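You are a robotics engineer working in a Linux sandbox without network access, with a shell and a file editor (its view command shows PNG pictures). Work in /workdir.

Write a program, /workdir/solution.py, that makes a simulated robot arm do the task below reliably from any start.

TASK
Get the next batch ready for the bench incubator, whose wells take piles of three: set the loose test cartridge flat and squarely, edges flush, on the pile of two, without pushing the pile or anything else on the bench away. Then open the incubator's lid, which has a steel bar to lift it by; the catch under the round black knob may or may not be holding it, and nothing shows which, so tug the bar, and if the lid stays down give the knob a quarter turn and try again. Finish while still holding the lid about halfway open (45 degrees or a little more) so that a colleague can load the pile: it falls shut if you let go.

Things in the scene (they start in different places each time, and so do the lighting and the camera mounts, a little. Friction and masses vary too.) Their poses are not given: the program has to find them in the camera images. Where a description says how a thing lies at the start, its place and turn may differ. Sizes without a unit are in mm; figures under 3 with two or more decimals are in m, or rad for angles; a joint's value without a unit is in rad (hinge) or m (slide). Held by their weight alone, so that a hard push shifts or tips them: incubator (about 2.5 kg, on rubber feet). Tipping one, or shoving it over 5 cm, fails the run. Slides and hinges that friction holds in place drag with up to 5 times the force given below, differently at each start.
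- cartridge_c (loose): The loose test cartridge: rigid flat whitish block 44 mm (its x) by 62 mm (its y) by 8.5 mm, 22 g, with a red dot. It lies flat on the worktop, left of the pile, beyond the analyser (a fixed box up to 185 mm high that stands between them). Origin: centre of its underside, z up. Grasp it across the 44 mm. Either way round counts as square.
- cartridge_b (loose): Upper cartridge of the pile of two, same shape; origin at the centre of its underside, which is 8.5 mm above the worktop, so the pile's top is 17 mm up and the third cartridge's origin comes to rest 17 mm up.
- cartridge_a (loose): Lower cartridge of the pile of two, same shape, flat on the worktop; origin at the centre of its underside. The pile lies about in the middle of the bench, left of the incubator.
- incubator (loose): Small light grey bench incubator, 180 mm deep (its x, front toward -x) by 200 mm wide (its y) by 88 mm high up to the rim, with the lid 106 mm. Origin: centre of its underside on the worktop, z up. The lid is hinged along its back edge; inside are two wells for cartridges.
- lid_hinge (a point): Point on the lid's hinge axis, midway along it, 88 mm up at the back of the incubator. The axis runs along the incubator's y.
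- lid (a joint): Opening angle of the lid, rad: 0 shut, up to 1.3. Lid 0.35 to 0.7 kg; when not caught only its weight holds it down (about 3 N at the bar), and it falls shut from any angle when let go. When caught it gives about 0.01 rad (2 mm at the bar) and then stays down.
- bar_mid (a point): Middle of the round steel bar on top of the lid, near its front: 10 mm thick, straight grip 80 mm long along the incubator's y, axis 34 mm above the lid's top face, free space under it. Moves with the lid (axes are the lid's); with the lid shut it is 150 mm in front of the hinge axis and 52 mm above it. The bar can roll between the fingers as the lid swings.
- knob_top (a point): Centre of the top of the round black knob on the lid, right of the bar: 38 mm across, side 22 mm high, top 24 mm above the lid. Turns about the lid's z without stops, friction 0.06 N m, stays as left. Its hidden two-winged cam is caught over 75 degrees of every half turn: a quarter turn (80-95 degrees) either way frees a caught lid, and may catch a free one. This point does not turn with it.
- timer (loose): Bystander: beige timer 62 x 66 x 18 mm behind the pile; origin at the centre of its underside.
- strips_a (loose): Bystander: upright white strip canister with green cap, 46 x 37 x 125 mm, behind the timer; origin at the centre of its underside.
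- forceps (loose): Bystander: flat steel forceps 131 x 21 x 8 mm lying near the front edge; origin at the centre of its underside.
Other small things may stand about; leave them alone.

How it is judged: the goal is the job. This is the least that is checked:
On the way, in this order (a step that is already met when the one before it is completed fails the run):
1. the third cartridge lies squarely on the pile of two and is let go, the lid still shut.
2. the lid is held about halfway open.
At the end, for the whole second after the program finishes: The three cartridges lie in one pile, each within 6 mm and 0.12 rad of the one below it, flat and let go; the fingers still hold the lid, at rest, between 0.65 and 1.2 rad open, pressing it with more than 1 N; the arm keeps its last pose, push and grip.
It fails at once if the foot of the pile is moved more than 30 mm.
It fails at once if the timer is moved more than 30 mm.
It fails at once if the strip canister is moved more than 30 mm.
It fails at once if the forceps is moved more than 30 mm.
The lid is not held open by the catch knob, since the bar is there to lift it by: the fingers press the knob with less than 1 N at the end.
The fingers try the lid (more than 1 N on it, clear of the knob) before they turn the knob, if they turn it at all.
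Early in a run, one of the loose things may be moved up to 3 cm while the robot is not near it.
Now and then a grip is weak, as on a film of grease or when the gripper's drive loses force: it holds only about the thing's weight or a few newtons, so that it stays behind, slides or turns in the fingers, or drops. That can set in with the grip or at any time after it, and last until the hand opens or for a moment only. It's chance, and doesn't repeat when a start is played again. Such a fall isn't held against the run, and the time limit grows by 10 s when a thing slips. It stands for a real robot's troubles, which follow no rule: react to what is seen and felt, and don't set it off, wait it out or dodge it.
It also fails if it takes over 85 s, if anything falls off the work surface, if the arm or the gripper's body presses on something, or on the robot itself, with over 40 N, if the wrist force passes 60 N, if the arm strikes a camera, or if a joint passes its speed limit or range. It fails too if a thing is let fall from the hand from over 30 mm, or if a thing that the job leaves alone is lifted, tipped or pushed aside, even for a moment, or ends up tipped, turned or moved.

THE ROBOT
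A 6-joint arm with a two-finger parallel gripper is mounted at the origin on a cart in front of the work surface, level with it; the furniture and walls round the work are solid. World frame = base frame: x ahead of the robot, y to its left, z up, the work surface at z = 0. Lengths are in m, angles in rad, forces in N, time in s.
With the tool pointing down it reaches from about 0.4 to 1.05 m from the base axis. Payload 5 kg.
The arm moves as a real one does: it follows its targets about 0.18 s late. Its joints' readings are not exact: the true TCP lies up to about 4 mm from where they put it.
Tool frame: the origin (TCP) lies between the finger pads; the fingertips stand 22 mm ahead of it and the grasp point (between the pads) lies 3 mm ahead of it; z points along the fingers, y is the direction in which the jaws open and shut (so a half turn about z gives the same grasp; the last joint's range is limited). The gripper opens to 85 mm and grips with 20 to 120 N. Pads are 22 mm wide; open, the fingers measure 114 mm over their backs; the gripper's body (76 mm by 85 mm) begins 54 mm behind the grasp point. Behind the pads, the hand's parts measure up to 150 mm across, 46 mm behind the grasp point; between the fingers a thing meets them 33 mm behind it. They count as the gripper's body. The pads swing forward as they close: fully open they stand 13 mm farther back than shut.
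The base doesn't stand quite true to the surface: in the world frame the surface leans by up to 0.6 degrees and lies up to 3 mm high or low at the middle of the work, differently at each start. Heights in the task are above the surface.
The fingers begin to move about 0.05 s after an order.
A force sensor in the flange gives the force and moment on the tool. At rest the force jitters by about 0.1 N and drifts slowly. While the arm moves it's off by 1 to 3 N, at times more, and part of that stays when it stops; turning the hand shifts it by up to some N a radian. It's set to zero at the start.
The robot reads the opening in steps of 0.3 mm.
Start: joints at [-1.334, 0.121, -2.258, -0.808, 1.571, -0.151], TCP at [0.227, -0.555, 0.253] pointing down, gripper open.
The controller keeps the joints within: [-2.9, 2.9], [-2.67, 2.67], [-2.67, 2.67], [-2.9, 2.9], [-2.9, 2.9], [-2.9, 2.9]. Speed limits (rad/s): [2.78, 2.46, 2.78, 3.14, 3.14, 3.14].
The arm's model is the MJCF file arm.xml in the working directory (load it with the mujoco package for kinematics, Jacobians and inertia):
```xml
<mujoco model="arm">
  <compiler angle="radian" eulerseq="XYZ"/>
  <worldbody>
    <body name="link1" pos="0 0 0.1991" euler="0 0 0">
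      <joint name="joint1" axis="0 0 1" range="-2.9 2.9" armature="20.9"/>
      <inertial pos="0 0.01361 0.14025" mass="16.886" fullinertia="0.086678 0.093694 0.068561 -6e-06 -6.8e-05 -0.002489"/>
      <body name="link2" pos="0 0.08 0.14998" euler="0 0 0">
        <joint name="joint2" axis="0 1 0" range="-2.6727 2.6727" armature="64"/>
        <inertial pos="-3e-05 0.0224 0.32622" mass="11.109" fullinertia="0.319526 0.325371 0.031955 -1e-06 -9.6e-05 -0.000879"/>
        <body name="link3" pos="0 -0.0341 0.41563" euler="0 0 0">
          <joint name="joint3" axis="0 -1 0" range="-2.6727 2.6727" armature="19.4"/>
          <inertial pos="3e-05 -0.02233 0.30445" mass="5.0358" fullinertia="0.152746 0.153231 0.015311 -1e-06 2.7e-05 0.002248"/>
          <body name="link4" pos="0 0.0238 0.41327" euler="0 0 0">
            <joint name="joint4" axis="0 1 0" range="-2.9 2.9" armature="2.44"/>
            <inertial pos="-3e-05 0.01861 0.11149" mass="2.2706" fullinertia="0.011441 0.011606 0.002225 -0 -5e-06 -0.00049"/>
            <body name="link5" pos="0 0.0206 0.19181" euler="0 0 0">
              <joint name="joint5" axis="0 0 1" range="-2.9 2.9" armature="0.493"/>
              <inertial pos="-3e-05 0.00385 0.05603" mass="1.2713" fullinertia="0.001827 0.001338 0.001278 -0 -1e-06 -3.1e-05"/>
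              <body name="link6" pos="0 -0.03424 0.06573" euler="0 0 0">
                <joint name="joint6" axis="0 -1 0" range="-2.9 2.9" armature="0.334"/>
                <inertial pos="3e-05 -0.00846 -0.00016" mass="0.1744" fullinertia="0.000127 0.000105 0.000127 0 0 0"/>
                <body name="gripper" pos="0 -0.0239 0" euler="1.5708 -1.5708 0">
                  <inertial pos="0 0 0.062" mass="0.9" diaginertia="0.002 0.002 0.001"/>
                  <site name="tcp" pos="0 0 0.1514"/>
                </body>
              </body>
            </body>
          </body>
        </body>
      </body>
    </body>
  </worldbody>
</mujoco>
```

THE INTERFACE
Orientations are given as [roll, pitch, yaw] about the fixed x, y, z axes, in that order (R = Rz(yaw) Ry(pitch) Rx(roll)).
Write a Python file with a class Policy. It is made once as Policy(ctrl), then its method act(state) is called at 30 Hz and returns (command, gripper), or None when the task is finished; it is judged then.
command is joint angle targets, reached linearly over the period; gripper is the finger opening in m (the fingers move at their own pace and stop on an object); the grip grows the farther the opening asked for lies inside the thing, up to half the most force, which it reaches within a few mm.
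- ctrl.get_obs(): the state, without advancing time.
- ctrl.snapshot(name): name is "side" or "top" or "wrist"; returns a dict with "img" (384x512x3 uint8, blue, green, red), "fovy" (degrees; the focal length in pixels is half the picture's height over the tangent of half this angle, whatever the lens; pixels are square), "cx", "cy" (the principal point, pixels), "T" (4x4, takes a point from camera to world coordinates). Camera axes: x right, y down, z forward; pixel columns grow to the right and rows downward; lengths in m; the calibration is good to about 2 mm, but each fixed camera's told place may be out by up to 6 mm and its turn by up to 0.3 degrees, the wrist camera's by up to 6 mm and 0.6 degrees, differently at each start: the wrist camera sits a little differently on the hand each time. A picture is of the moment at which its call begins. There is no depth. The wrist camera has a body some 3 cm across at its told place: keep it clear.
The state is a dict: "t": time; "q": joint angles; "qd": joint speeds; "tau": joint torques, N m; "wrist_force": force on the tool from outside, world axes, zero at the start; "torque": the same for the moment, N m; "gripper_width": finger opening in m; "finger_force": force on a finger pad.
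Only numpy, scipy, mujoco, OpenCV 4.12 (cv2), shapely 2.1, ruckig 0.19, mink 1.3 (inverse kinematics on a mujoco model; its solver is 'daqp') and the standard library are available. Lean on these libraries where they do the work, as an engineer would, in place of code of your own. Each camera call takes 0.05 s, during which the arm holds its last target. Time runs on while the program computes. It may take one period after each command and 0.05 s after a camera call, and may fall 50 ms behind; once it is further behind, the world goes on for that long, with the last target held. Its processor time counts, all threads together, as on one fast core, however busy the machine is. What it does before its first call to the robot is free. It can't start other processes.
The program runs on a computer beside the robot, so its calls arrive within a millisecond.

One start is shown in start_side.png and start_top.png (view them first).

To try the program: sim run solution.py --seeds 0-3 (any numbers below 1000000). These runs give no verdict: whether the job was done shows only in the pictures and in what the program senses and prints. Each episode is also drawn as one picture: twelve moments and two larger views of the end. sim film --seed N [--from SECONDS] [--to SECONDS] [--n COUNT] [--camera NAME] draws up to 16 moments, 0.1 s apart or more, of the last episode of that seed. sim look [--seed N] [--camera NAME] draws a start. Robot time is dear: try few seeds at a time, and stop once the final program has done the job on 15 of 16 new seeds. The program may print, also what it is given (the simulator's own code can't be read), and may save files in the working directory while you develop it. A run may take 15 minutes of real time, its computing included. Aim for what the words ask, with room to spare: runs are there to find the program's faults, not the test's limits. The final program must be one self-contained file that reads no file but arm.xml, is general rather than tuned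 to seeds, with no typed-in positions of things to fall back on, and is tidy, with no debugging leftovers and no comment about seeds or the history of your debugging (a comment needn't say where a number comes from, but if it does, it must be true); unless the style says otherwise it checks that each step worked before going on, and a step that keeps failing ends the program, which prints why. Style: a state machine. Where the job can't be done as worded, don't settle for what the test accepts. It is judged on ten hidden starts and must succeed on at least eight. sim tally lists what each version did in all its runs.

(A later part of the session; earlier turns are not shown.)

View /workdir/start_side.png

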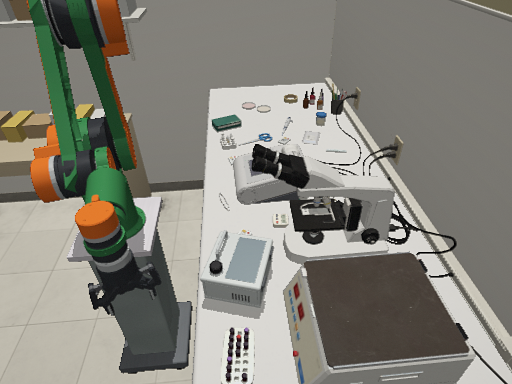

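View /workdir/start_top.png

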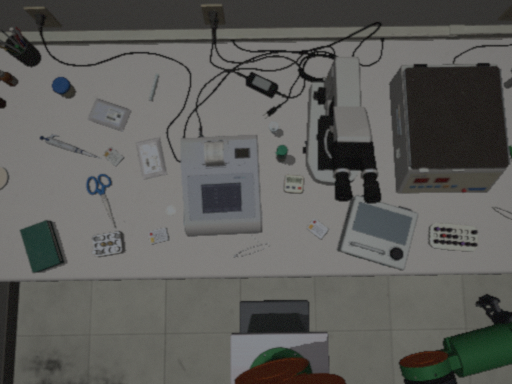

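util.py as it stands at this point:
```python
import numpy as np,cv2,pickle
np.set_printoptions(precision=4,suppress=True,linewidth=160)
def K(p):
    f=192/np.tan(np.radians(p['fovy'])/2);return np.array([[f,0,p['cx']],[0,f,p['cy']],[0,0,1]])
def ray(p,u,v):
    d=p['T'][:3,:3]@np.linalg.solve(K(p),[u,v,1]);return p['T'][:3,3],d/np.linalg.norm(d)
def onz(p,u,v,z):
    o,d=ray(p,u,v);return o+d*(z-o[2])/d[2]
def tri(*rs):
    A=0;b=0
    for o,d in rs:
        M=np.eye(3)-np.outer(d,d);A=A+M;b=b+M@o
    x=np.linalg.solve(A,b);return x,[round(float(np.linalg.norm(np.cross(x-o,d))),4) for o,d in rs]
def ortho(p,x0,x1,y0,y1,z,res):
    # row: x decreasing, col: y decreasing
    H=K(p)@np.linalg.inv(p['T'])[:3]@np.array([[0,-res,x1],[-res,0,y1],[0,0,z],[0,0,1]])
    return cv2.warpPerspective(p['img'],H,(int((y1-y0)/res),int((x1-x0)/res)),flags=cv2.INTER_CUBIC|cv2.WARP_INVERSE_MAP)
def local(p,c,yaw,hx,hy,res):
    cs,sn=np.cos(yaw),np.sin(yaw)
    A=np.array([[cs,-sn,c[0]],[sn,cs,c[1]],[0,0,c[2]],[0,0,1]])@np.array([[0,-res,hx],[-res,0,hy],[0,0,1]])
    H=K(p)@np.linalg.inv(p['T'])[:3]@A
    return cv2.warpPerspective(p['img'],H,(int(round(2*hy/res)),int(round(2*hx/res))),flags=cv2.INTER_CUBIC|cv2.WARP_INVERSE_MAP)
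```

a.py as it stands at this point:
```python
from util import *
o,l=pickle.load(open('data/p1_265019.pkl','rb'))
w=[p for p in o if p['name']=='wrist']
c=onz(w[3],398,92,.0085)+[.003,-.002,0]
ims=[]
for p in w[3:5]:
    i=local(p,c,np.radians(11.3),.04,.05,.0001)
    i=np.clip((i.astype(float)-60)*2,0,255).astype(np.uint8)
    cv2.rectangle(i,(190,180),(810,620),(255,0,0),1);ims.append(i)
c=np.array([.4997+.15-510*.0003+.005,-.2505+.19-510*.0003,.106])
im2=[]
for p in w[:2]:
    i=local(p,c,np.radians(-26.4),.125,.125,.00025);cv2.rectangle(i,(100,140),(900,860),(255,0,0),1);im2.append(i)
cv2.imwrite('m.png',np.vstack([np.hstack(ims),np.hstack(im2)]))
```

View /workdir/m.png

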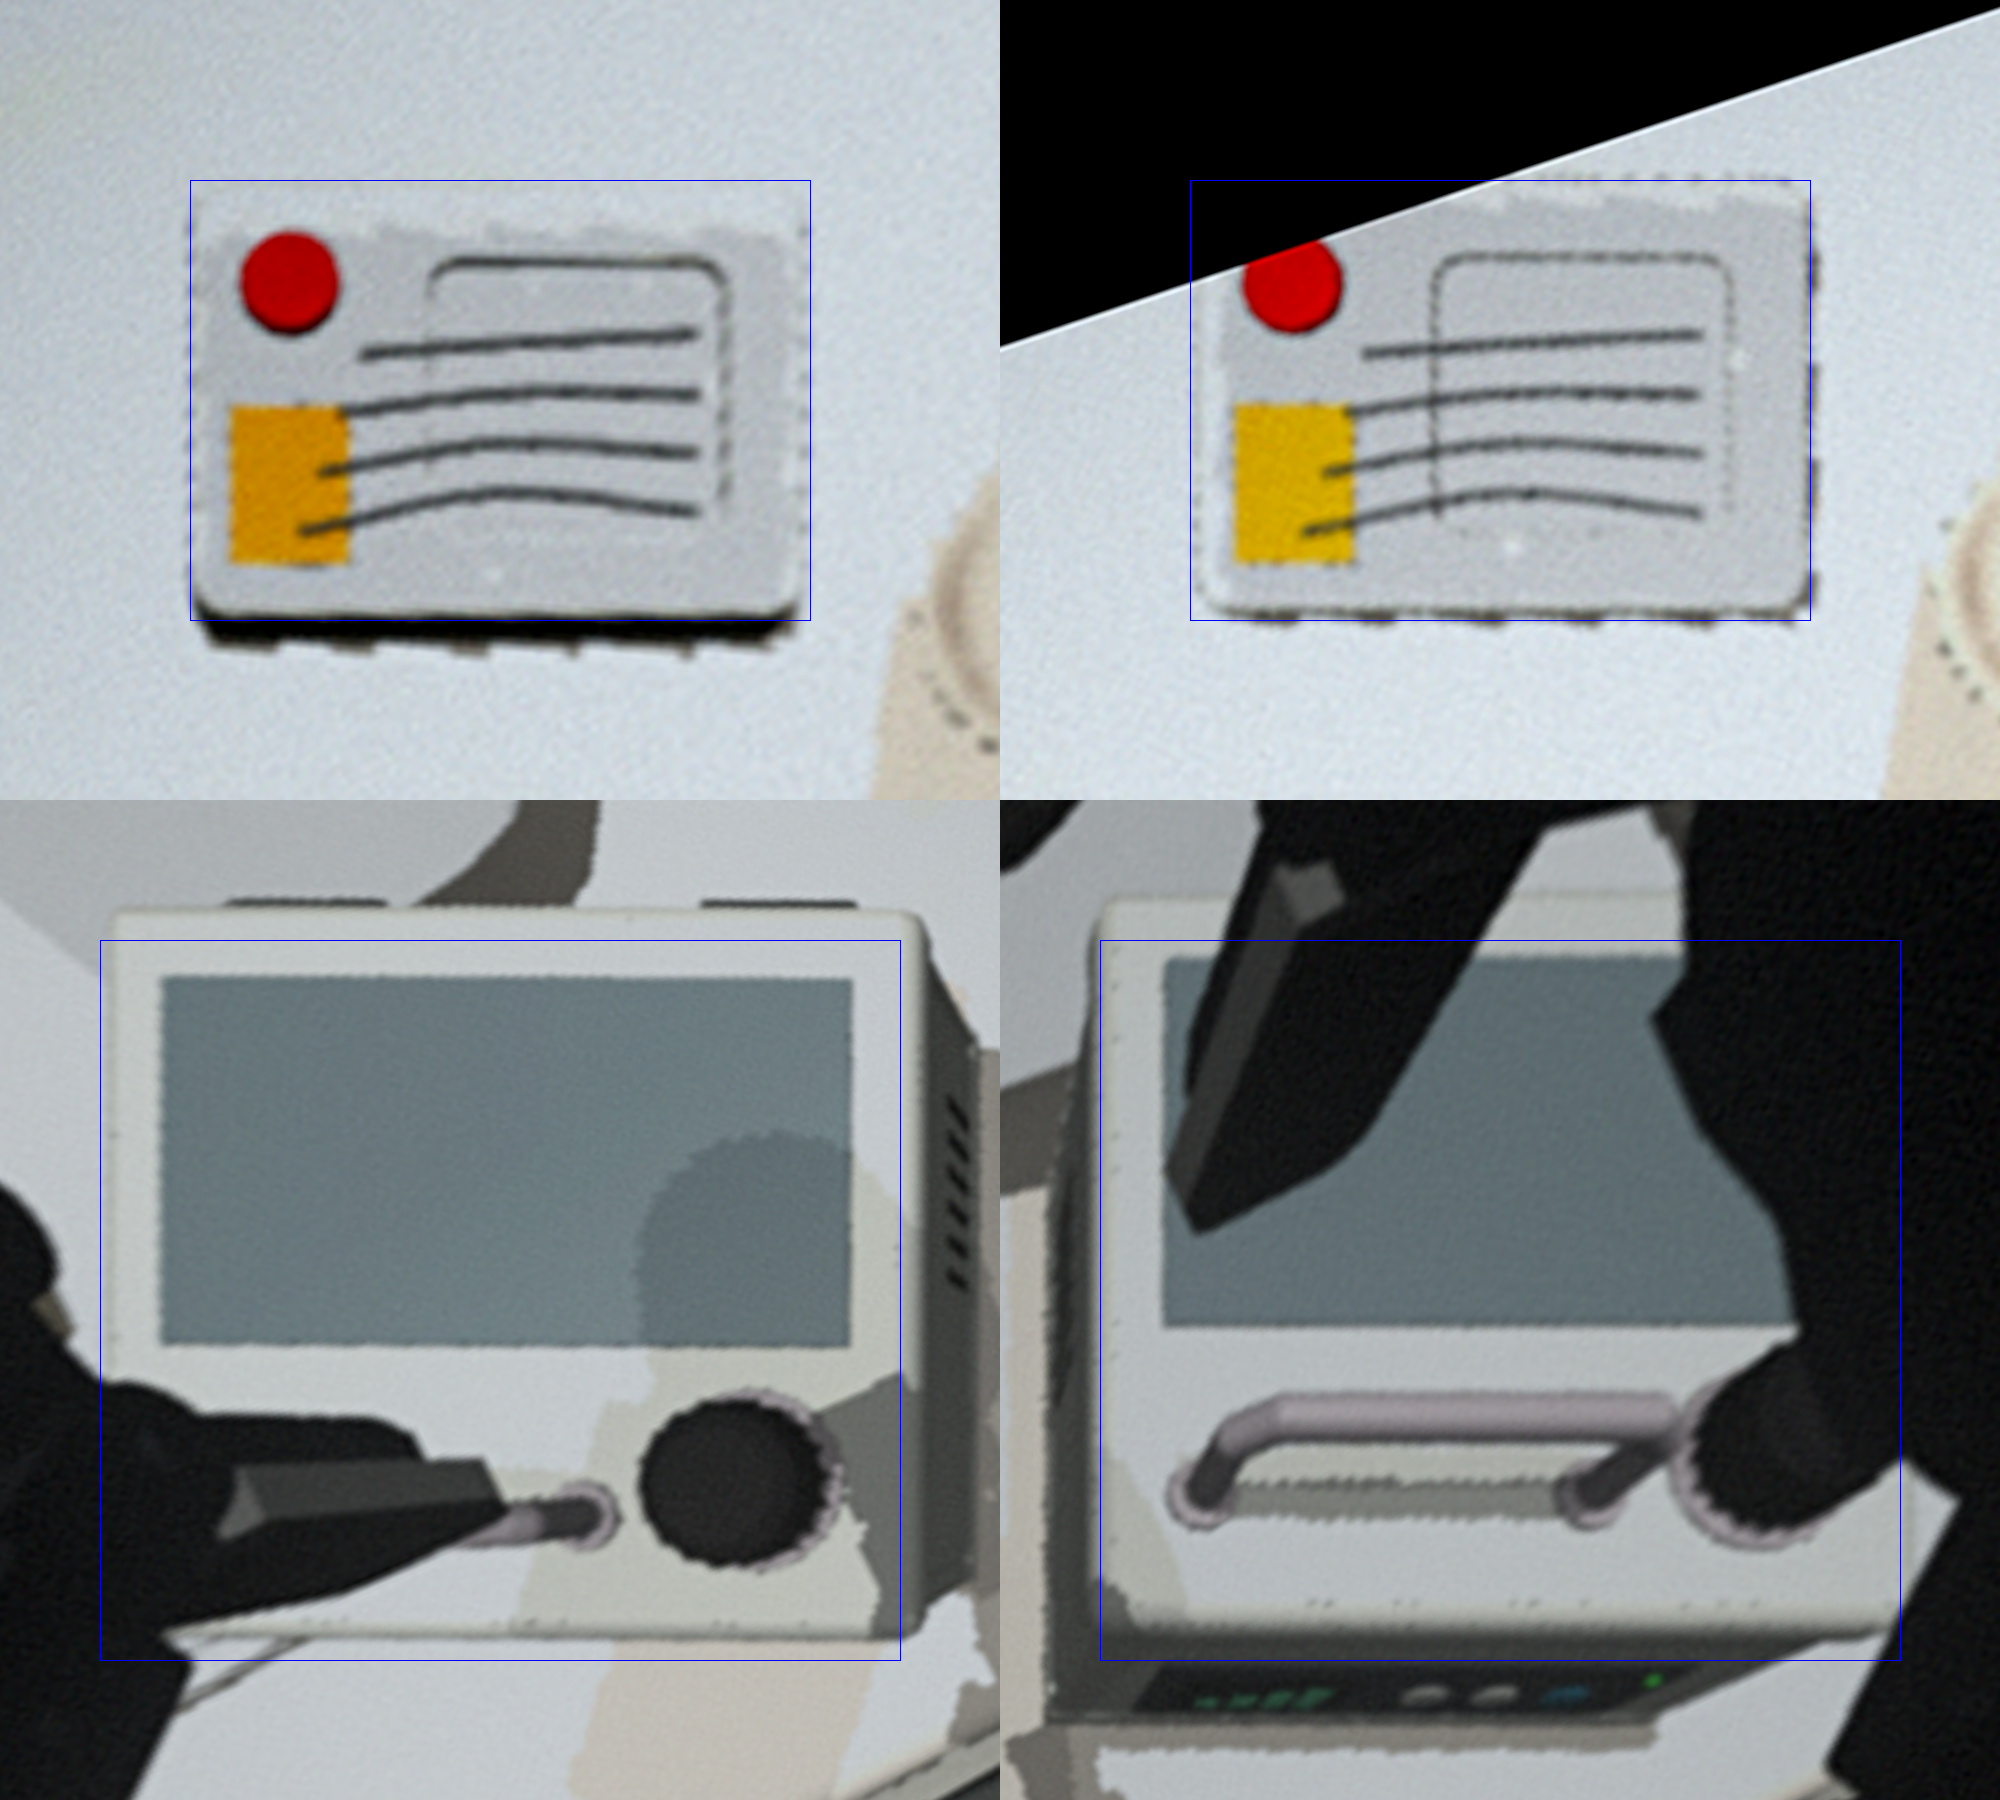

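```bash
cd /workdir; cat > vis.py <<'E'
from dataclasses import dataclass

import cv2
import numpy as np
from scipy.interpolate import CubicSpline
from scipy.ndimage import map_coordinates
from scipy.optimize import least_squares
from scipy.spatial.transform import Rotation

MM = 1e-3

# Cartridge; the label is given in the frame of its top face.
CART_WIDTH, CART_LENGTH, CART_HEIGHT = 44 * MM, 62 * MM, 8.5 * MM
DOT, DOT_RADIUS = np.array([11, 21]) * MM, 5 * MM
PATCH, PATCH_HALF = np.array([-9, 21]) * MM, np.array([8, 6]) * MM
LINES = np.array([[(4, 14), (5, -2), (6, -20)], [(-2, 16), (0, -2), (0, -20)],
                  [(-8, 18), (-5, -2), (-6, -20)], [(-14, 20), (-10, -2), (-12, -20)]]) * MM

# Incubator, in the frame of the middle of the shut lid's top face.
LID_HEIGHT = 106 * MM
WINDOW, WINDOW_HALF = np.array([27.5, 0]) * MM, np.array([45, 85]) * MM
HINGE = np.array([90, 0, -18]) * MM
BAR = np.array([-60, 28, 34]) * MM
KNOB, KNOB_RADIUS = np.array([-50, -62, 24]) * MM, 19 * MM


# ---------------------------------------------------------------- geometry

def pose(position=(0, 0, 0), roll=0.0, pitch=0.0, yaw=0.0):
    T = np.eye(4)
    T[:3, :3] = Rotation.from_euler("xyz", [roll, pitch, yaw]).as_matrix()
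    T[:3, 3] = position
    return T


def apply(T, points):
    """Transform points; those with two coordinates lie in the plane z = 0."""
    points = np.asarray(points)
    return points @ T[:3, :points.shape[-1]].T + T[:3, 3]


def shifted(T, offset):
    return pose(offset) @ T


def yaw_of(T):
    return np.arctan2(T[1, 0], T[0, 0])


def wrap(angle, period=2 * np.pi):
    return (angle + period / 2) % period - period / 2


def gap(A, B):
    """Horizontal distance between two poses."""
    return np.linalg.norm(A[:2, 3] - B[:2, 3])


# ------------------------------------------------------------------ vision

class View:
    """A picture together with the camera that took it."""

    def __init__(self, shot, camera_shift=(0, 0, 0)):
        self.image = shot["img"].astype(np.float32)
        self.grey = self.image.mean(axis=2)
        self.focal = len(self.image) / 2 / np.tan(np.radians(shot["fovy"]) / 2)
        self.centre = np.array([shot["cx"], shot["cy"]])
        self.camera = shifted(shot["T"], camera_shift)
        self.from_world = np.linalg.inv(self.camera)

    def pixels(self, points):
        p = apply(self.from_world, points)
        return self.centre + self.focal * p[..., :2] / p[..., 2:]

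    def on_plane(self, pixels, height):
        rays = (np.asarray(pixels) - self.centre) / self.focal @ self.camera[:3, :2].T + self.camera[:3, 2]
        return self.camera[:3, 3] + rays * (height - self.camera[2, 3]) / rays[..., 2:]

    def pixel_size(self, point):
        return apply(self.from_world, point)[2] / self.focal

    def sample(self, channel, points):
        uv = self.pixels(points)
        return map_coordinates(channel, [uv[..., 1], uv[..., 0]], order=1, mode="nearest")

    def blobs(self, mask, height):
        """Yield centre and area of each patch of the mask, taken to lie at the given height."""
        _, _, stats, centres = cv2.connectedComponentsWithStats(mask.astype(np.uint8))
        for count, uv in zip(stats[1:, cv2.CC_STAT_AREA], centres[1:]):
            p, du, dv = self.on_plane(uv + [(0, 0), (1, 0), (0, 1)], height)
            yield p, count * np.linalg.norm(np.cross(du - p, dv - p))

    def label_colours(self):
        """How red and how yellow each pixel is, whatever the brightness."""
        blue, green, red = np.moveaxis(self.image, 2, 0)
        return (red - green) / (red + 20), (green - blue) / (red + 20)


def find_cartridges(view, height):
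    """Rough poses of all top faces that show a red dot beside a yellow patch."""
    red, yellow = view.label_colours()
    red, yellow = red - np.median(red), yellow - np.median(yellow)
    lit = view.image[..., 2] > 35
    dots = [p for p, area in view.blobs(lit & (red > 0.27) & (red > yellow), height) if 15e-6 < area < 220e-6]
    patches = [p for p, area in view.blobs(lit & (yellow > 0.27) & (yellow > red), height) if 50e-6 < area < 400e-6]
    found = []
    for dot in dots:
        for patch in patches:
            across = dot - patch
            if abs(np.linalg.norm(across) - np.linalg.norm(DOT - PATCH)) < 5 * MM:
                label = pose((dot + patch) / 2, yaw=np.arctan2(across[1], across[0]))
                found.append(label @ pose([*-(DOT + PATCH) / 2, 0]))
    return found


def draw_label(step):
    """The label as points on the top face, with masks for its colours and its lines."""
    x, y = np.meshgrid(np.arange(-19 * MM, 19 * MM, step), np.arange(-24 * MM, 30 * MM, step), indexing="ij")
    points = np.dstack([x, y])
    dot = np.linalg.norm(points - DOT, axis=2) - DOT_RADIUS
    patch = (np.abs(points - PATCH) - PATCH_HALF).max(axis=2)
    lines = np.full(x.shape, np.inf)
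    for line in LINES:
        along = np.clip(y, line[-1, 1], line[0, 1])
        curve = CubicSpline(line[::-1, 1], line[::-1, 0], bc_type="natural")
        lines = np.minimum(lines, np.hypot(x - curve(along), y - along) - 0.6 * MM)
    colours, lines = (np.clip(0.5 - distance / step, 0, 1) for distance in (np.minimum(dot, patch), lines))
    return points, colours, lines


LABEL_STEP = 0.25 * MM
LABEL_POINTS, LABEL_COLOURS, LABEL_LINES = draw_label(LABEL_STEP)


def standardised(values):
    values = values - values.mean()
    return values / (np.linalg.norm(values) + 1e-9)


def fit_cartridge(view, guess, may_pitch=False):
    """Refine the pose of a top face by aligning the label; None if the label doesn't match.

    may_pitch frees the turn about the face's x, which is how a cartridge can swing between the pads.
    """
    red, yellow = view.label_colours()
    colours = np.clip(np.maximum(red, 0) + np.maximum(yellow, 0), 0.2, 0.8)
    brightness = np.log(view.image[..., 2] + 10)
    lines = np.minimum(cv2.morphologyEx(brightness, cv2.MORPH_BLACKHAT, np.ones((5, 5), np.uint8)), 0.5)
    pixel = view.pixel_size(guess[:3, 3])
    points = LABEL_POINTS[::3, ::3].reshape(-1, 2)
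    regions = points[:, 1] > 12 * MM, (points[:, 1] < 13 * MM) & (np.abs(points[:, 0] + 3 * MM) < 13 * MM)

    def placed(p):
        return guess @ pose(p[:3] * MM, yaw=p[3] / 30, roll=p[4] / 30 if may_pitch else 0)

    p = np.zeros(5 if may_pitch else 4)
    for blur in 1.6 * MM, 0.6 * MM:
        seen = [cv2.GaussianBlur(channel, None, blur / pixel) for channel in (colours, lines)]
        drawn = [cv2.GaussianBlur(mask, None, np.hypot(blur, 0.6 * pixel) / LABEL_STEP)[::3, ::3].ravel()
                 for mask in (LABEL_COLOURS, LABEL_LINES)]
        drawn = [standardised(mask[region]) for mask, region in zip(drawn, regions)]

        def mismatch(p):
            world = apply(placed(p), points)
            parts = [standardised(view.sample(channel, world[region])) - mask
                     for channel, mask, region in zip(seen, drawn, regions)]
            return np.concatenate([*parts, 0.002 * p])

        fit = least_squares(lambda shifted_p: mismatch(shifted_p - 100), p + 100, diff_step=1e-3, max_nfev=15,
                            ftol=1e-4)
        p = fit.x - 100
    match = 1 - fit.cost / 2
    fit_cartridge.match = match
    return placed(p) if match > 0.7 else None


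def window_outline(spacing):
    """Points round the lid's window, and the outward normal at each."""
    points, normals = [], []
    for axis, (along, across) in enumerate([WINDOW_HALF[::-1], WINDOW_HALF]):
        steps = np.arange(-along + 5 * MM, along - 4 * MM, spacing)
        for normal in np.eye(2)[axis], -np.eye(2)[axis]:
            points.append(WINDOW + across * normal + np.outer(steps, normal[::-1]))
            normals.append(np.tile(normal, (len(steps), 1)))
    return np.vstack(points), np.vstack(normals)


def find_lid(view):
    """Rough pose of the shut lid, from its black knob and the darker window beside it."""
    dark = (view.grey < 0.55 * np.median(view.grey)).astype(np.uint8)
    dark = cv2.morphologyEx(dark, cv2.MORPH_OPEN, cv2.getStructuringElement(cv2.MORPH_ELLIPSE, (7, 7)))
    points, normals = window_outline(5 * MM)
    brightness = np.log(view.grey + 10)
    best, best_score = None, 0.4
    for knob, area in view.blobs(dark, LID_HEIGHT + KNOB[2] - 4 * MM):
        if not 0.6 < area / (np.pi * KNOB_RADIUS ** 2) < 1.8:
            continue
        for yaw in np.radians(np.arange(-90, 90, 2)):
            lid = pose([*knob[:2], LID_HEIGHT], yaw=yaw) @ pose([*-KNOB[:2], 0])
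            outside, inside = (view.sample(brightness, apply(lid, points + side * 5 * MM * normals))
                               for side in (1, -1))
            score = np.clip((outside - inside) / 0.2, -1, 1).mean()
            if score > best_score:
                best, best_score = lid, score
    find_lid.score = best_score
    return best


def fit_lid(view, guess, reaches=(14 * MM, 5 * MM, 2.5 * MM)):
    """Refine the pose of the lid on the edges of its window; None if too little of them is seen."""
    points, normals = window_outline(3 * MM)
    brightness = np.log(cv2.GaussianBlur(view.grey, None, 0.8) + 10)
    lid = guess
    for reach in reaches:
        offsets = np.linspace(-reach, reach, 57)
        probes = apply(lid, points[:, None] + offsets[:, None] * normals[:, None])
        profiles = view.sample(brightness, probes)
        slopes = np.gradient(profiles, axis=1) * view.pixel_size(lid[:3, 3]) / (offsets[1] - offsets[0])
        peaks = slopes.argmax(axis=1)
        uv = view.pixels(probes[np.arange(len(points)), peaks])
        good = ((slopes.max(axis=1) > 0.025) & (profiles.min(axis=1) > np.log(40))
                & (peaks > 0) & (peaks < len(offsets) - 1)
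                & (uv > 2).all(axis=1) & (uv < np.array(view.grey.shape[::-1]) - 3).all(axis=1))
        if good.mean() < 0.4:
            return None
        rays = view.on_plane(uv[good], lid[2, 3]) - view.camera[:3, 3]

        def placed(p):
            return lid @ pose(p[:3] * MM, yaw=p[3] / 100)

        def misses(p):
            to_lid = np.linalg.inv(placed(p))
            origin, directions = apply(to_lid, view.camera[:3, 3]), rays @ to_lid[:3, :3].T
            edges = (origin - directions * origin[2] / directions[:, 2:])[:, :2]
            return ((edges - points[good]) * normals[good]).sum(axis=1) / MM

        fit = least_squares(misses, np.zeros(4), loss="cauchy", f_scale=reach / MM / 6, max_nfev=30)
        lid = placed(fit.x)
    fit_lid.match = (np.abs(fit.fun) < 1).sum() / len(points)
    return lid if (np.abs(fit.fun) < 1).sum() > 0.4 * len(points) else None
E
cat > a.py <<'E'
from util import *
from vis import *
import time
tops=pickle.load(open('data/tops.pkl','rb'));res=[]
for s,t in enumerate(tops):
    t0=time.time();v=View(t);cs=find_cartridges(v,.012);lid=find_lid(v)
    f=lambda T:'(%.3f %.3f %4.0f r%.3f)'%(T[0,3],T[1,3],np.degrees(yaw_of(T)),np.hypot(*T[:2,3]))
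    cs.sort(key=lambda T:T[1,3]);res.append((cs,lid))
    print(s,f(lid) if lid is not None else None,round(find_lid.score,2),*map(f,cs),round(time.time()-t0,2))
pickle.dump(res,open('data/dist.pkl','wb'))
o,l=pickle.load(open('data/p1_265019.pkl','rb'))
for p in o:
    if p['name']!='wrist':continue
    v=View(p)
    for c in find_cartridges(v,.012):
        t0=time.time();T=fit_cartridge(v,c);print(f(c),f(T),T[2,3],fit_cartridge.match,time.time()-t0)
    if p['H'][1,3]<0:
        t0=time.time();T=fit_lid(v,res[4][1]);print('lid',T is not None and (f(T),T[2,3]),fit_lid.match,time.time()-t0)
E
python3 a.py
```

```text
0 (0.486 -0.239  -30 r0.542) 0.87 0.11
1 (0.527 -0.197  -10 r0.563) 0.81 0.09
2 (0.498 -0.238  -24 r0.552) 0.8 0.17
3 (0.478 -0.343  -18 r0.589) 0.85 0.12
4 (0.507 -0.221  -28 r0.553) 0.81 (0.491 -0.029   -2 r0.492) (0.581 0.409    9 r0.711) 0.09
5 (0.506 -0.279  -20 r0.578) 0.72 (0.530 -0.091  -30 r0.538) (0.394 0.468   44 r0.612) 0.1
6 None 0.4 (0.108 -0.748 -176 r0.756) (0.510 -0.063   -0 r0.513) 0.12
7 (0.519 -0.207  -28 r0.559) 0.75 (0.558 -0.035   24 r0.559) (0.387 0.366    2 r0.533) 0.14
8 (0.473 -0.200  -12 r0.514) 1.0 (0.534 -0.012    3 r0.534) (0.444 0.438   29 r0.624) 0.13
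9 (0.536 -0.246  -14 r0.590) 0.8 (0.443 0.020   24 r0.443) 0.12
10 (0.471 -0.287  -24 r0.552) 0.99 (0.095 -0.801    9 r0.806) (0.111 -0.758  180 r0.766) 0.09
11 (0.455 -0.254  -38 r0.521) 1.0 0.14
12 (0.458 -0.218  -24 r0.507) 1.0 (0.120 -0.760 -179 r0.769) (0.536 -0.026  -16 r0.536) 0.11
13 None 0.4 0.09
14 (0.539 -0.266    0 r0.601) 0.84 0.1
15 None 0.4 (0.562 -0.014  -11 r0.562) 0.1
16 (0.491 -0.219  -14 r0.538) 0.82 (0.441 0.073   36 r0.447) 0.12
17 (0.490 -0.289  -22 r0.568) 0.7 0.13
18 (0.459 -0.222  -20 r0.510) 1.0 0.11
19 (0.478 -0.262  -38 r0.545) 0.84 (-0.009 0.097  -12 r0.097) (-0.037 0.114 -100 r0.120) (1.155 0.898  -49 r1.463) 0.09
20 (0.455 -0.270  -16 r0.529) 1.0 0.11
21 (0.508 -0.250  -36 r0.566) 0.66 0.08
22 (0.501 -0.301  -16 r0.585) 0.81 (0.427 0.044   22 r0.430) (0.495 0.429   19 r0.656) 0.17
23 (0.463 -0.242  -36 r0.522) 0.94 0.11
24 (0.461 -0.203  -10 r0.504) 0.79 (0.448 -0.035  -15 r0.449) (0.483 0.428   26 r0.645) 0.12
25 (0.513 -0.245  -22 r0.568) 0.74 (0.093 -0.810    5 r0.816) 0.14
26 (0.483 -0.240  -18 r0.539) 0.85 0.14
27 (0.444 -0.244  -18 r0.507) 1.0 0.11
28 (0.519 -0.261  -24 r0.581) 0.72 0.09
29 (0.487 -0.333  -22 r0.590) 0.94 0.11
30 (0.457 -0.289  -22 r0.541) 1.0 0.14
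31 (0.477 -0.272  -20 r0.549) 0.89 (0.539 -0.018  -19 r0.540) 0.12
32 (0.542 -0.223  -10 r0.586) 0.77 (0.621 -0.002    6 r0.621) (0.436 0.423   38 r0.607) 0.14
33 (0.488 -0.261  -22 r0.553) 0.8 (0.434 0.031    8 r0.436) (0.499 0.442   46 r0.666) 0.12
34 None 0.4 0.06
35 (0.448 -0.355  -22 r0.572) 1.0 0.1
36 (0.466 -0.295  -18 r0.551) 1.0 0.18
37 (0.456 -0.356  -18 r0.579) 1.0 (0.420 0.398   11 r0.578) 0.14
38 (0.445 -0.298  -22 r0.536) 1.0 0.18
39 (0.485 -0.214  -18 r0.530) 0.83 (0.524 -0.036    1 r0.525) 0.14
40 (0.503 -0.255  -34 r0.564) 0.69 0.15
41 (0.498 -0.312  -18 r0.588) 0.86 (1.148 0.906  -76 r1.463) 0.09
42 (0.530 -0.254   -6 r0.587) 0.82 0.11
43 (0.469 -0.307  -18 r0.560) 0.92 0.12
44 (0.449 -0.270    2 r0.525) 1.0 0.11
45 (0.537 -0.250   -4 r0.593) 0.87 0.13
46 None 0.4 0.09
47 (0.504 -0.266  -28 r0.570) 0.7 (0.481 -0.066   -4 r0.485) 0.12
48 (0.447 -0.266  -22 r0.520) 1.0 0.14
49 (0.501 -0.310  -22 r0.590) 0.85 0.11
50 (0.445 -0.311  -16 r0.543) 1.0 0.12
51 (0.477 -0.259  -16 r0.543) 0.9 (0.119 -0.770  176 r0.779) (0.418 0.350   28 r0.546) 0.15
52 (0.490 -0.293  -38 r0.571) 0.84 0.11
53 (0.463 -0.291  -20 r0.547) 1.0 0.14
54 (0.476 -0.349  -18 r0.590) 0.86 0.11
55 (0.458 -0.253  -20 r0.523) 1.0 0.11
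56 (0.490 -0.306  -12 r0.578) 0.73 0.11
57 (0.528 -0.239  -16 r0.580) 0.85 (0.437 0.067   30 r0.442) (0.551 0.380   10 r0.670) 0.15
58 (0.480 -0.276  -24 r0.554) 0.83 (0.078 -0.812   10 r0.816) 0.08
59 (0.452 -0.291  -28 r0.537) 1.0 (0.529 -0.089   -1 r0.537) (0.478 0.378  -18 r0.609) 0.1
lid ('(0.505 -0.220  -27 r0.551)', np.float64(0.11116244840069986)) 0.9938271604938271 0.026198625564575195
(0.491 -0.028    3 r0.492) (0.490 -0.027    3 r0.491) 0.015057816534242317 0.9383333271571329 0.08628606796264648
lid ('(0.507 -0.215  -26 r0.551)', np.float64(0.11374815231881179)) 0.5679012345679012 0.02514338493347168
(0.565 0.428   11 r0.709) (0.567 0.428   11 r0.710) 0.00562945874662267 0.9609005793127489 0.056333303451538086
(0.564 0.428   11 r0.709) (0.567 0.429   11 r0.711) 0.006756204853158348 0.9752051232720651 0.06749773025512695
(0.566 0.427   11 r0.709) (0.566 0.429   11 r0.711) 0.0056519313440844005 0.9085054540571305 0.053497314453125
```

```bash
cd /workdir; cat > a.py <<'E'
from util import *
from vis import *
tops=pickle.load(open('data/tops.pkl','rb'))
rows=[]
for s in (0,6,13,15,11,34):
    v=View(tops[s]);r,y=v.label_colours();r-=np.median(r);y-=np.median(y)
    im=[tops[s]['img'],np.dstack([np.zeros_like(r),np.clip(y*800,0,255),np.clip(r*800,0,255)]).astype(np.uint8)]
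    rows.append(np.hstack([cv2.resize(i[160:280,110:440],None,fx=3,fy=3,interpolation=0) for i in im]))
cv2.imwrite('m.png',np.vstack(rows))
o,l=pickle.load(open('data/p1_265019.pkl','rb'))
w=[p for p in o if p['name']=='wrist']
for p,(c0,c1,r1) in ((w[2],(100,200,340)),(w[3],(40,125,230)),(w[0],(280,330,320))):
    g=cv2.GaussianBlur(p['img'].mean(2),None,1.5)
    pts=[]
    for r in range(3,r1,2):
        d=np.abs(np.gradient(g[r]))[c0:c1];k=d.argmax()
        if 0<k<len(d)-1:pts.append((r,c0+k+.5*(d[k-1]-d[k+1])/(d[k-1]-2*d[k]+d[k+1])))
    pts=np.array(pts);f=least_squares(lambda a:np.polyval(a,(pts[:,0]-188)/188)-pts[:,1],[0,*np.polyfit((pts[:,0]-188)/188,pts[:,1],1)],loss='cauchy');print(f.x,np.median(np.abs(f.fun)))
g=cv2.GaussianBlur(o[0]['img'].mean(2),None,1.)
pts=[(c,262+np.abs(np.gradient(g[:,c]))[262:290].argmax()) for c in range(30,510)]
pts=np.array(pts);print(least_squares(lambda a:np.polyval(a,(pts[:,0]-256)/256)-pts[:,1],[0,0,275],loss='soft_l1').x)
E
python3 a.py
```

View /workdir/m.png

```text
[ -3.3931  20.3822 158.9985] 0.42390594186502994
[-7.2456 28.7717 96.1315] 0.35845653776042496
[ -0.3668  -5.711  299.1895] 0.3796447603403976
[ -0.74    -7.01   277.2931]
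```

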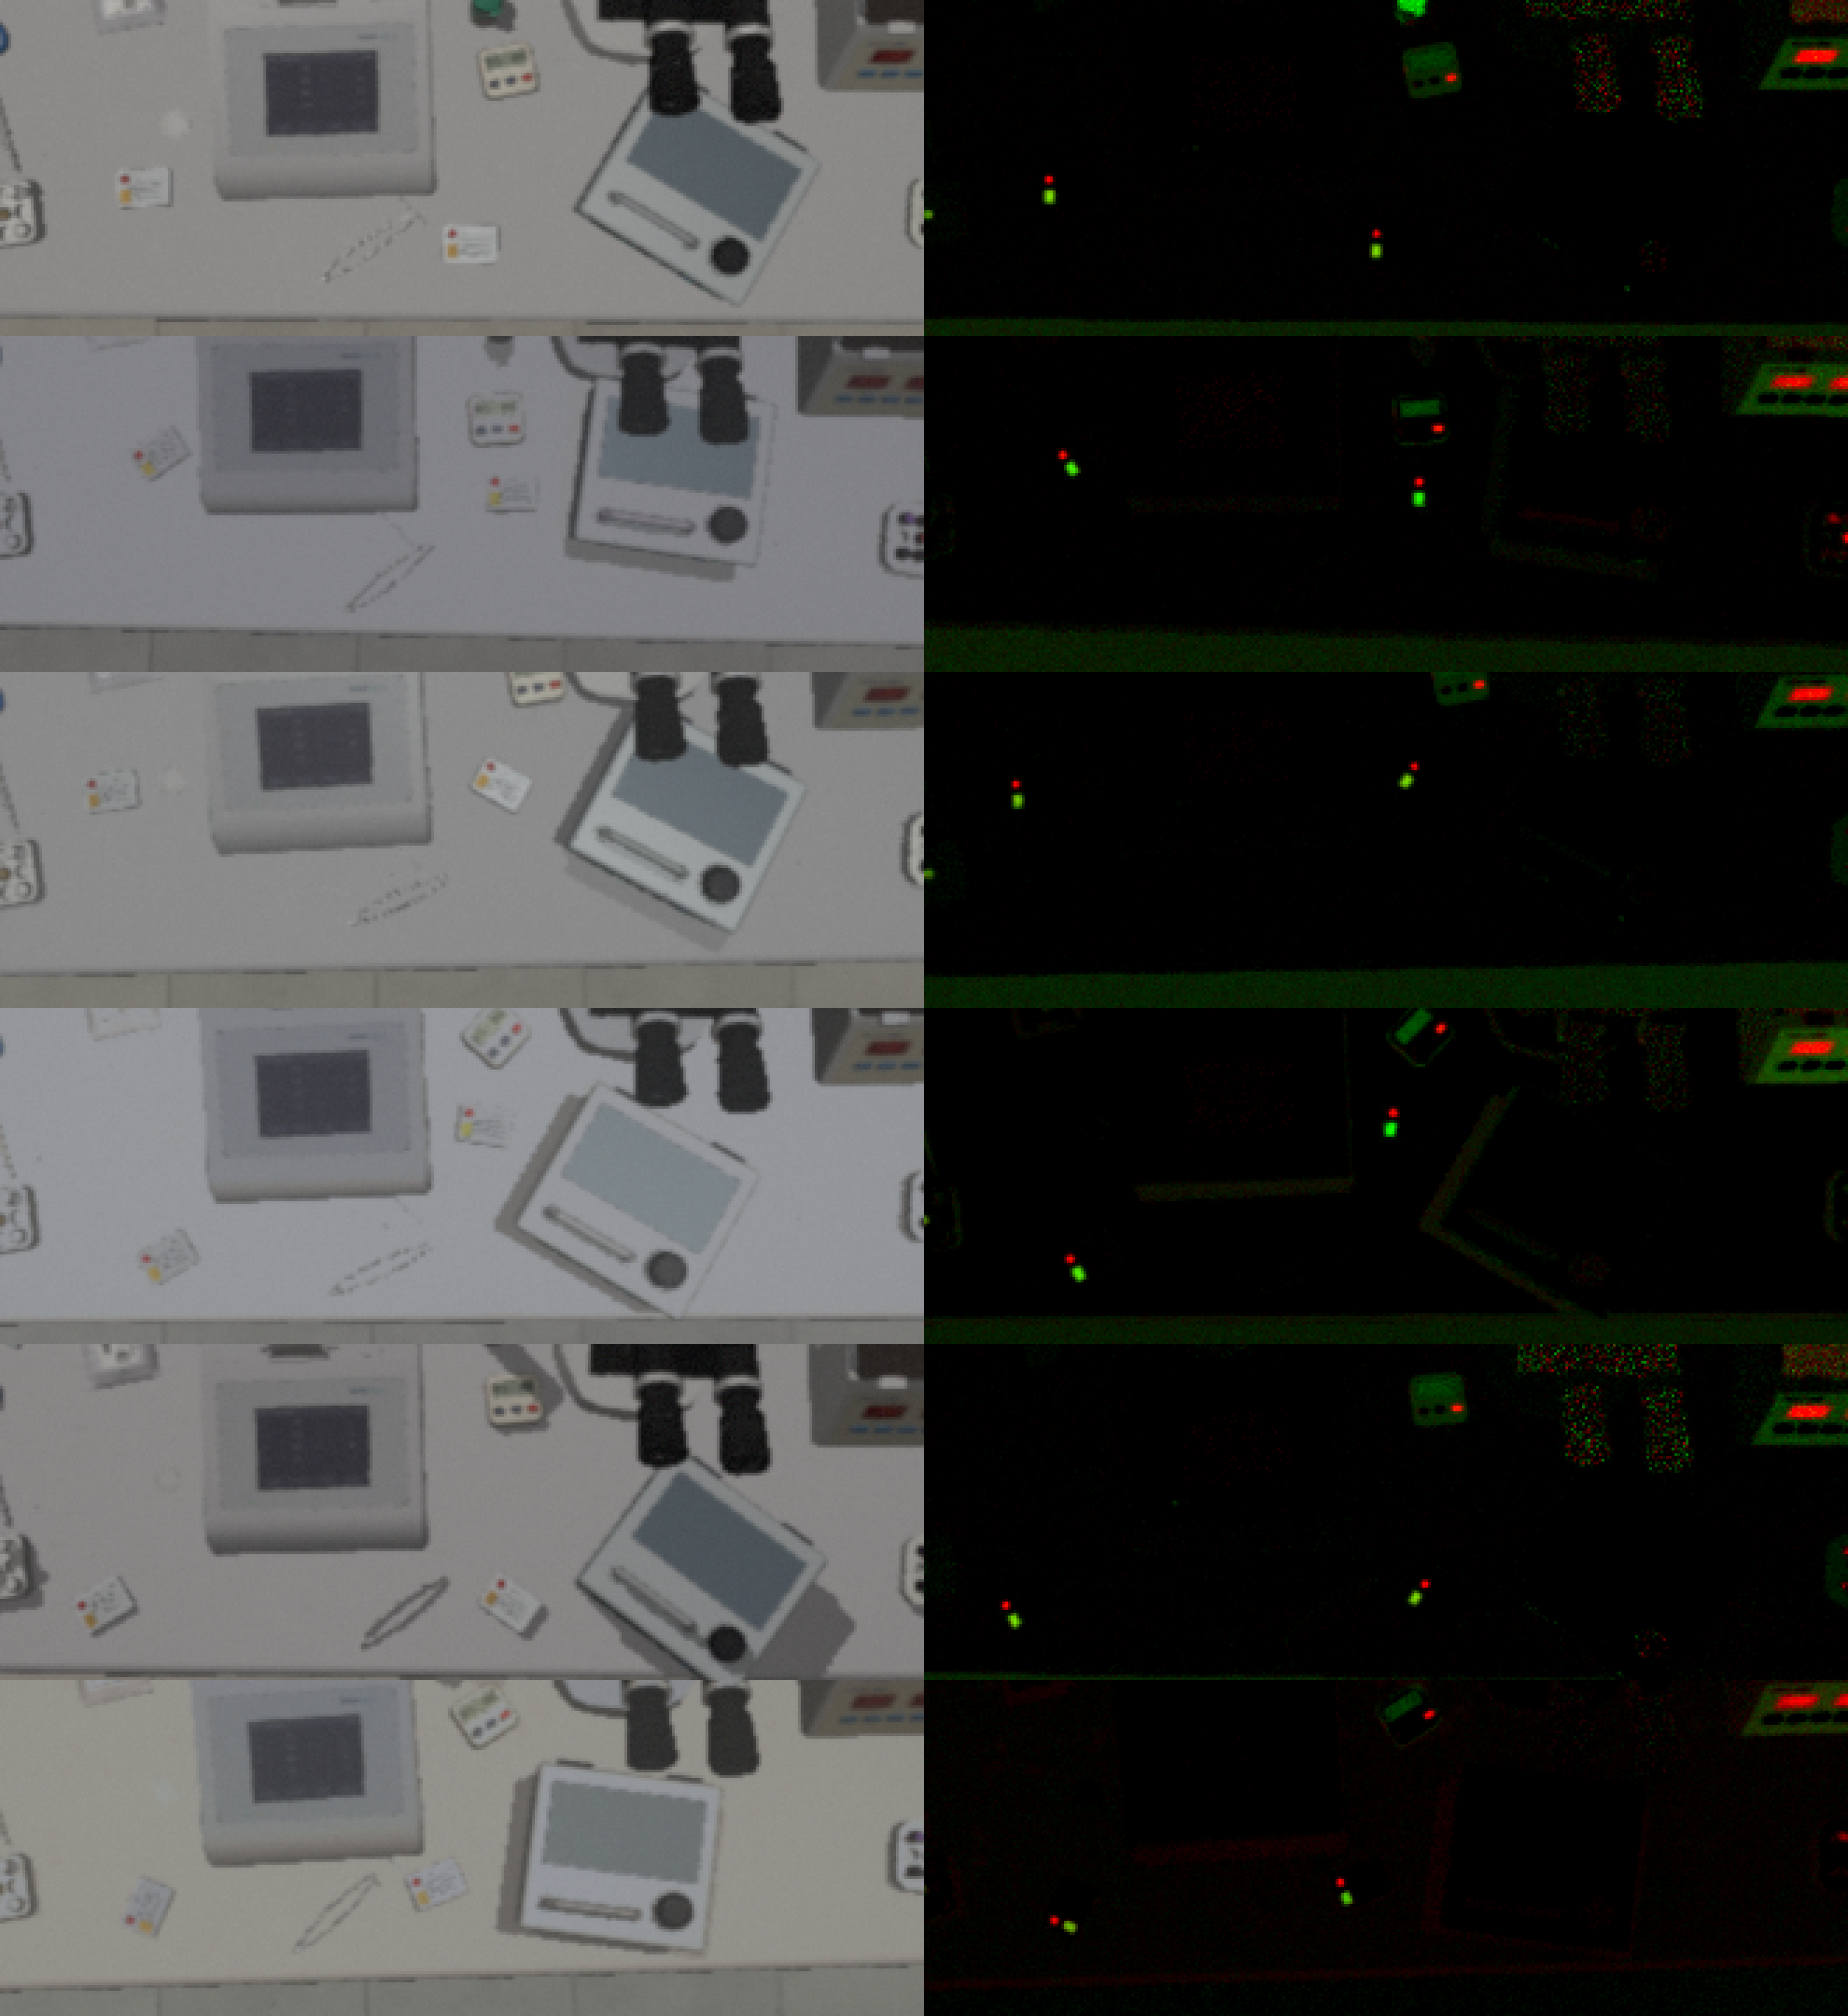

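```bash
cd /workdir; cat > a.py <<'E'
from util import *
from vis import *
o,l=pickle.load(open('data/p1_265019.pkl','rb'))
w=[p for p in o if p['name']=='wrist']
def strip(img,a,b):
    a=np.array(a,float);b=np.array(b,float);L=np.linalg.norm(b-a);d=(b-a)/L;n=np.array([-d[1],d[0]])
    s=np.linspace(0,L,900)[None,:,None];t=np.linspace(-12,12,200)[:,None,None]
    m=(a+s*d+t*n).astype(np.float32);return cv2.remap(img,m[...,0],m[...,1],cv2.INTER_CUBIC)
L=[(w[2]['img'],(137,0),(174,320)),(w[3]['img'],(60,0),(108,240)),(w[0]['img'],(306,0),(296,325)),(w[0]['img'],(308,15),(511,8)),(w[0]['img'],(116,116),(70,254)),(w[1]['img'],(178,0),(202,240)),(w[4]['img'],(0,235),(140,294)),(o[0]['img'],(20,284),(510,270))]
S=[strip(*x) for x in L]
cv2.imwrite('m.png',np.vstack([np.hstack(S[i:i+2]) for i in range(0,8,2)]))
E
python3 a.py
```

View /workdir/m.png

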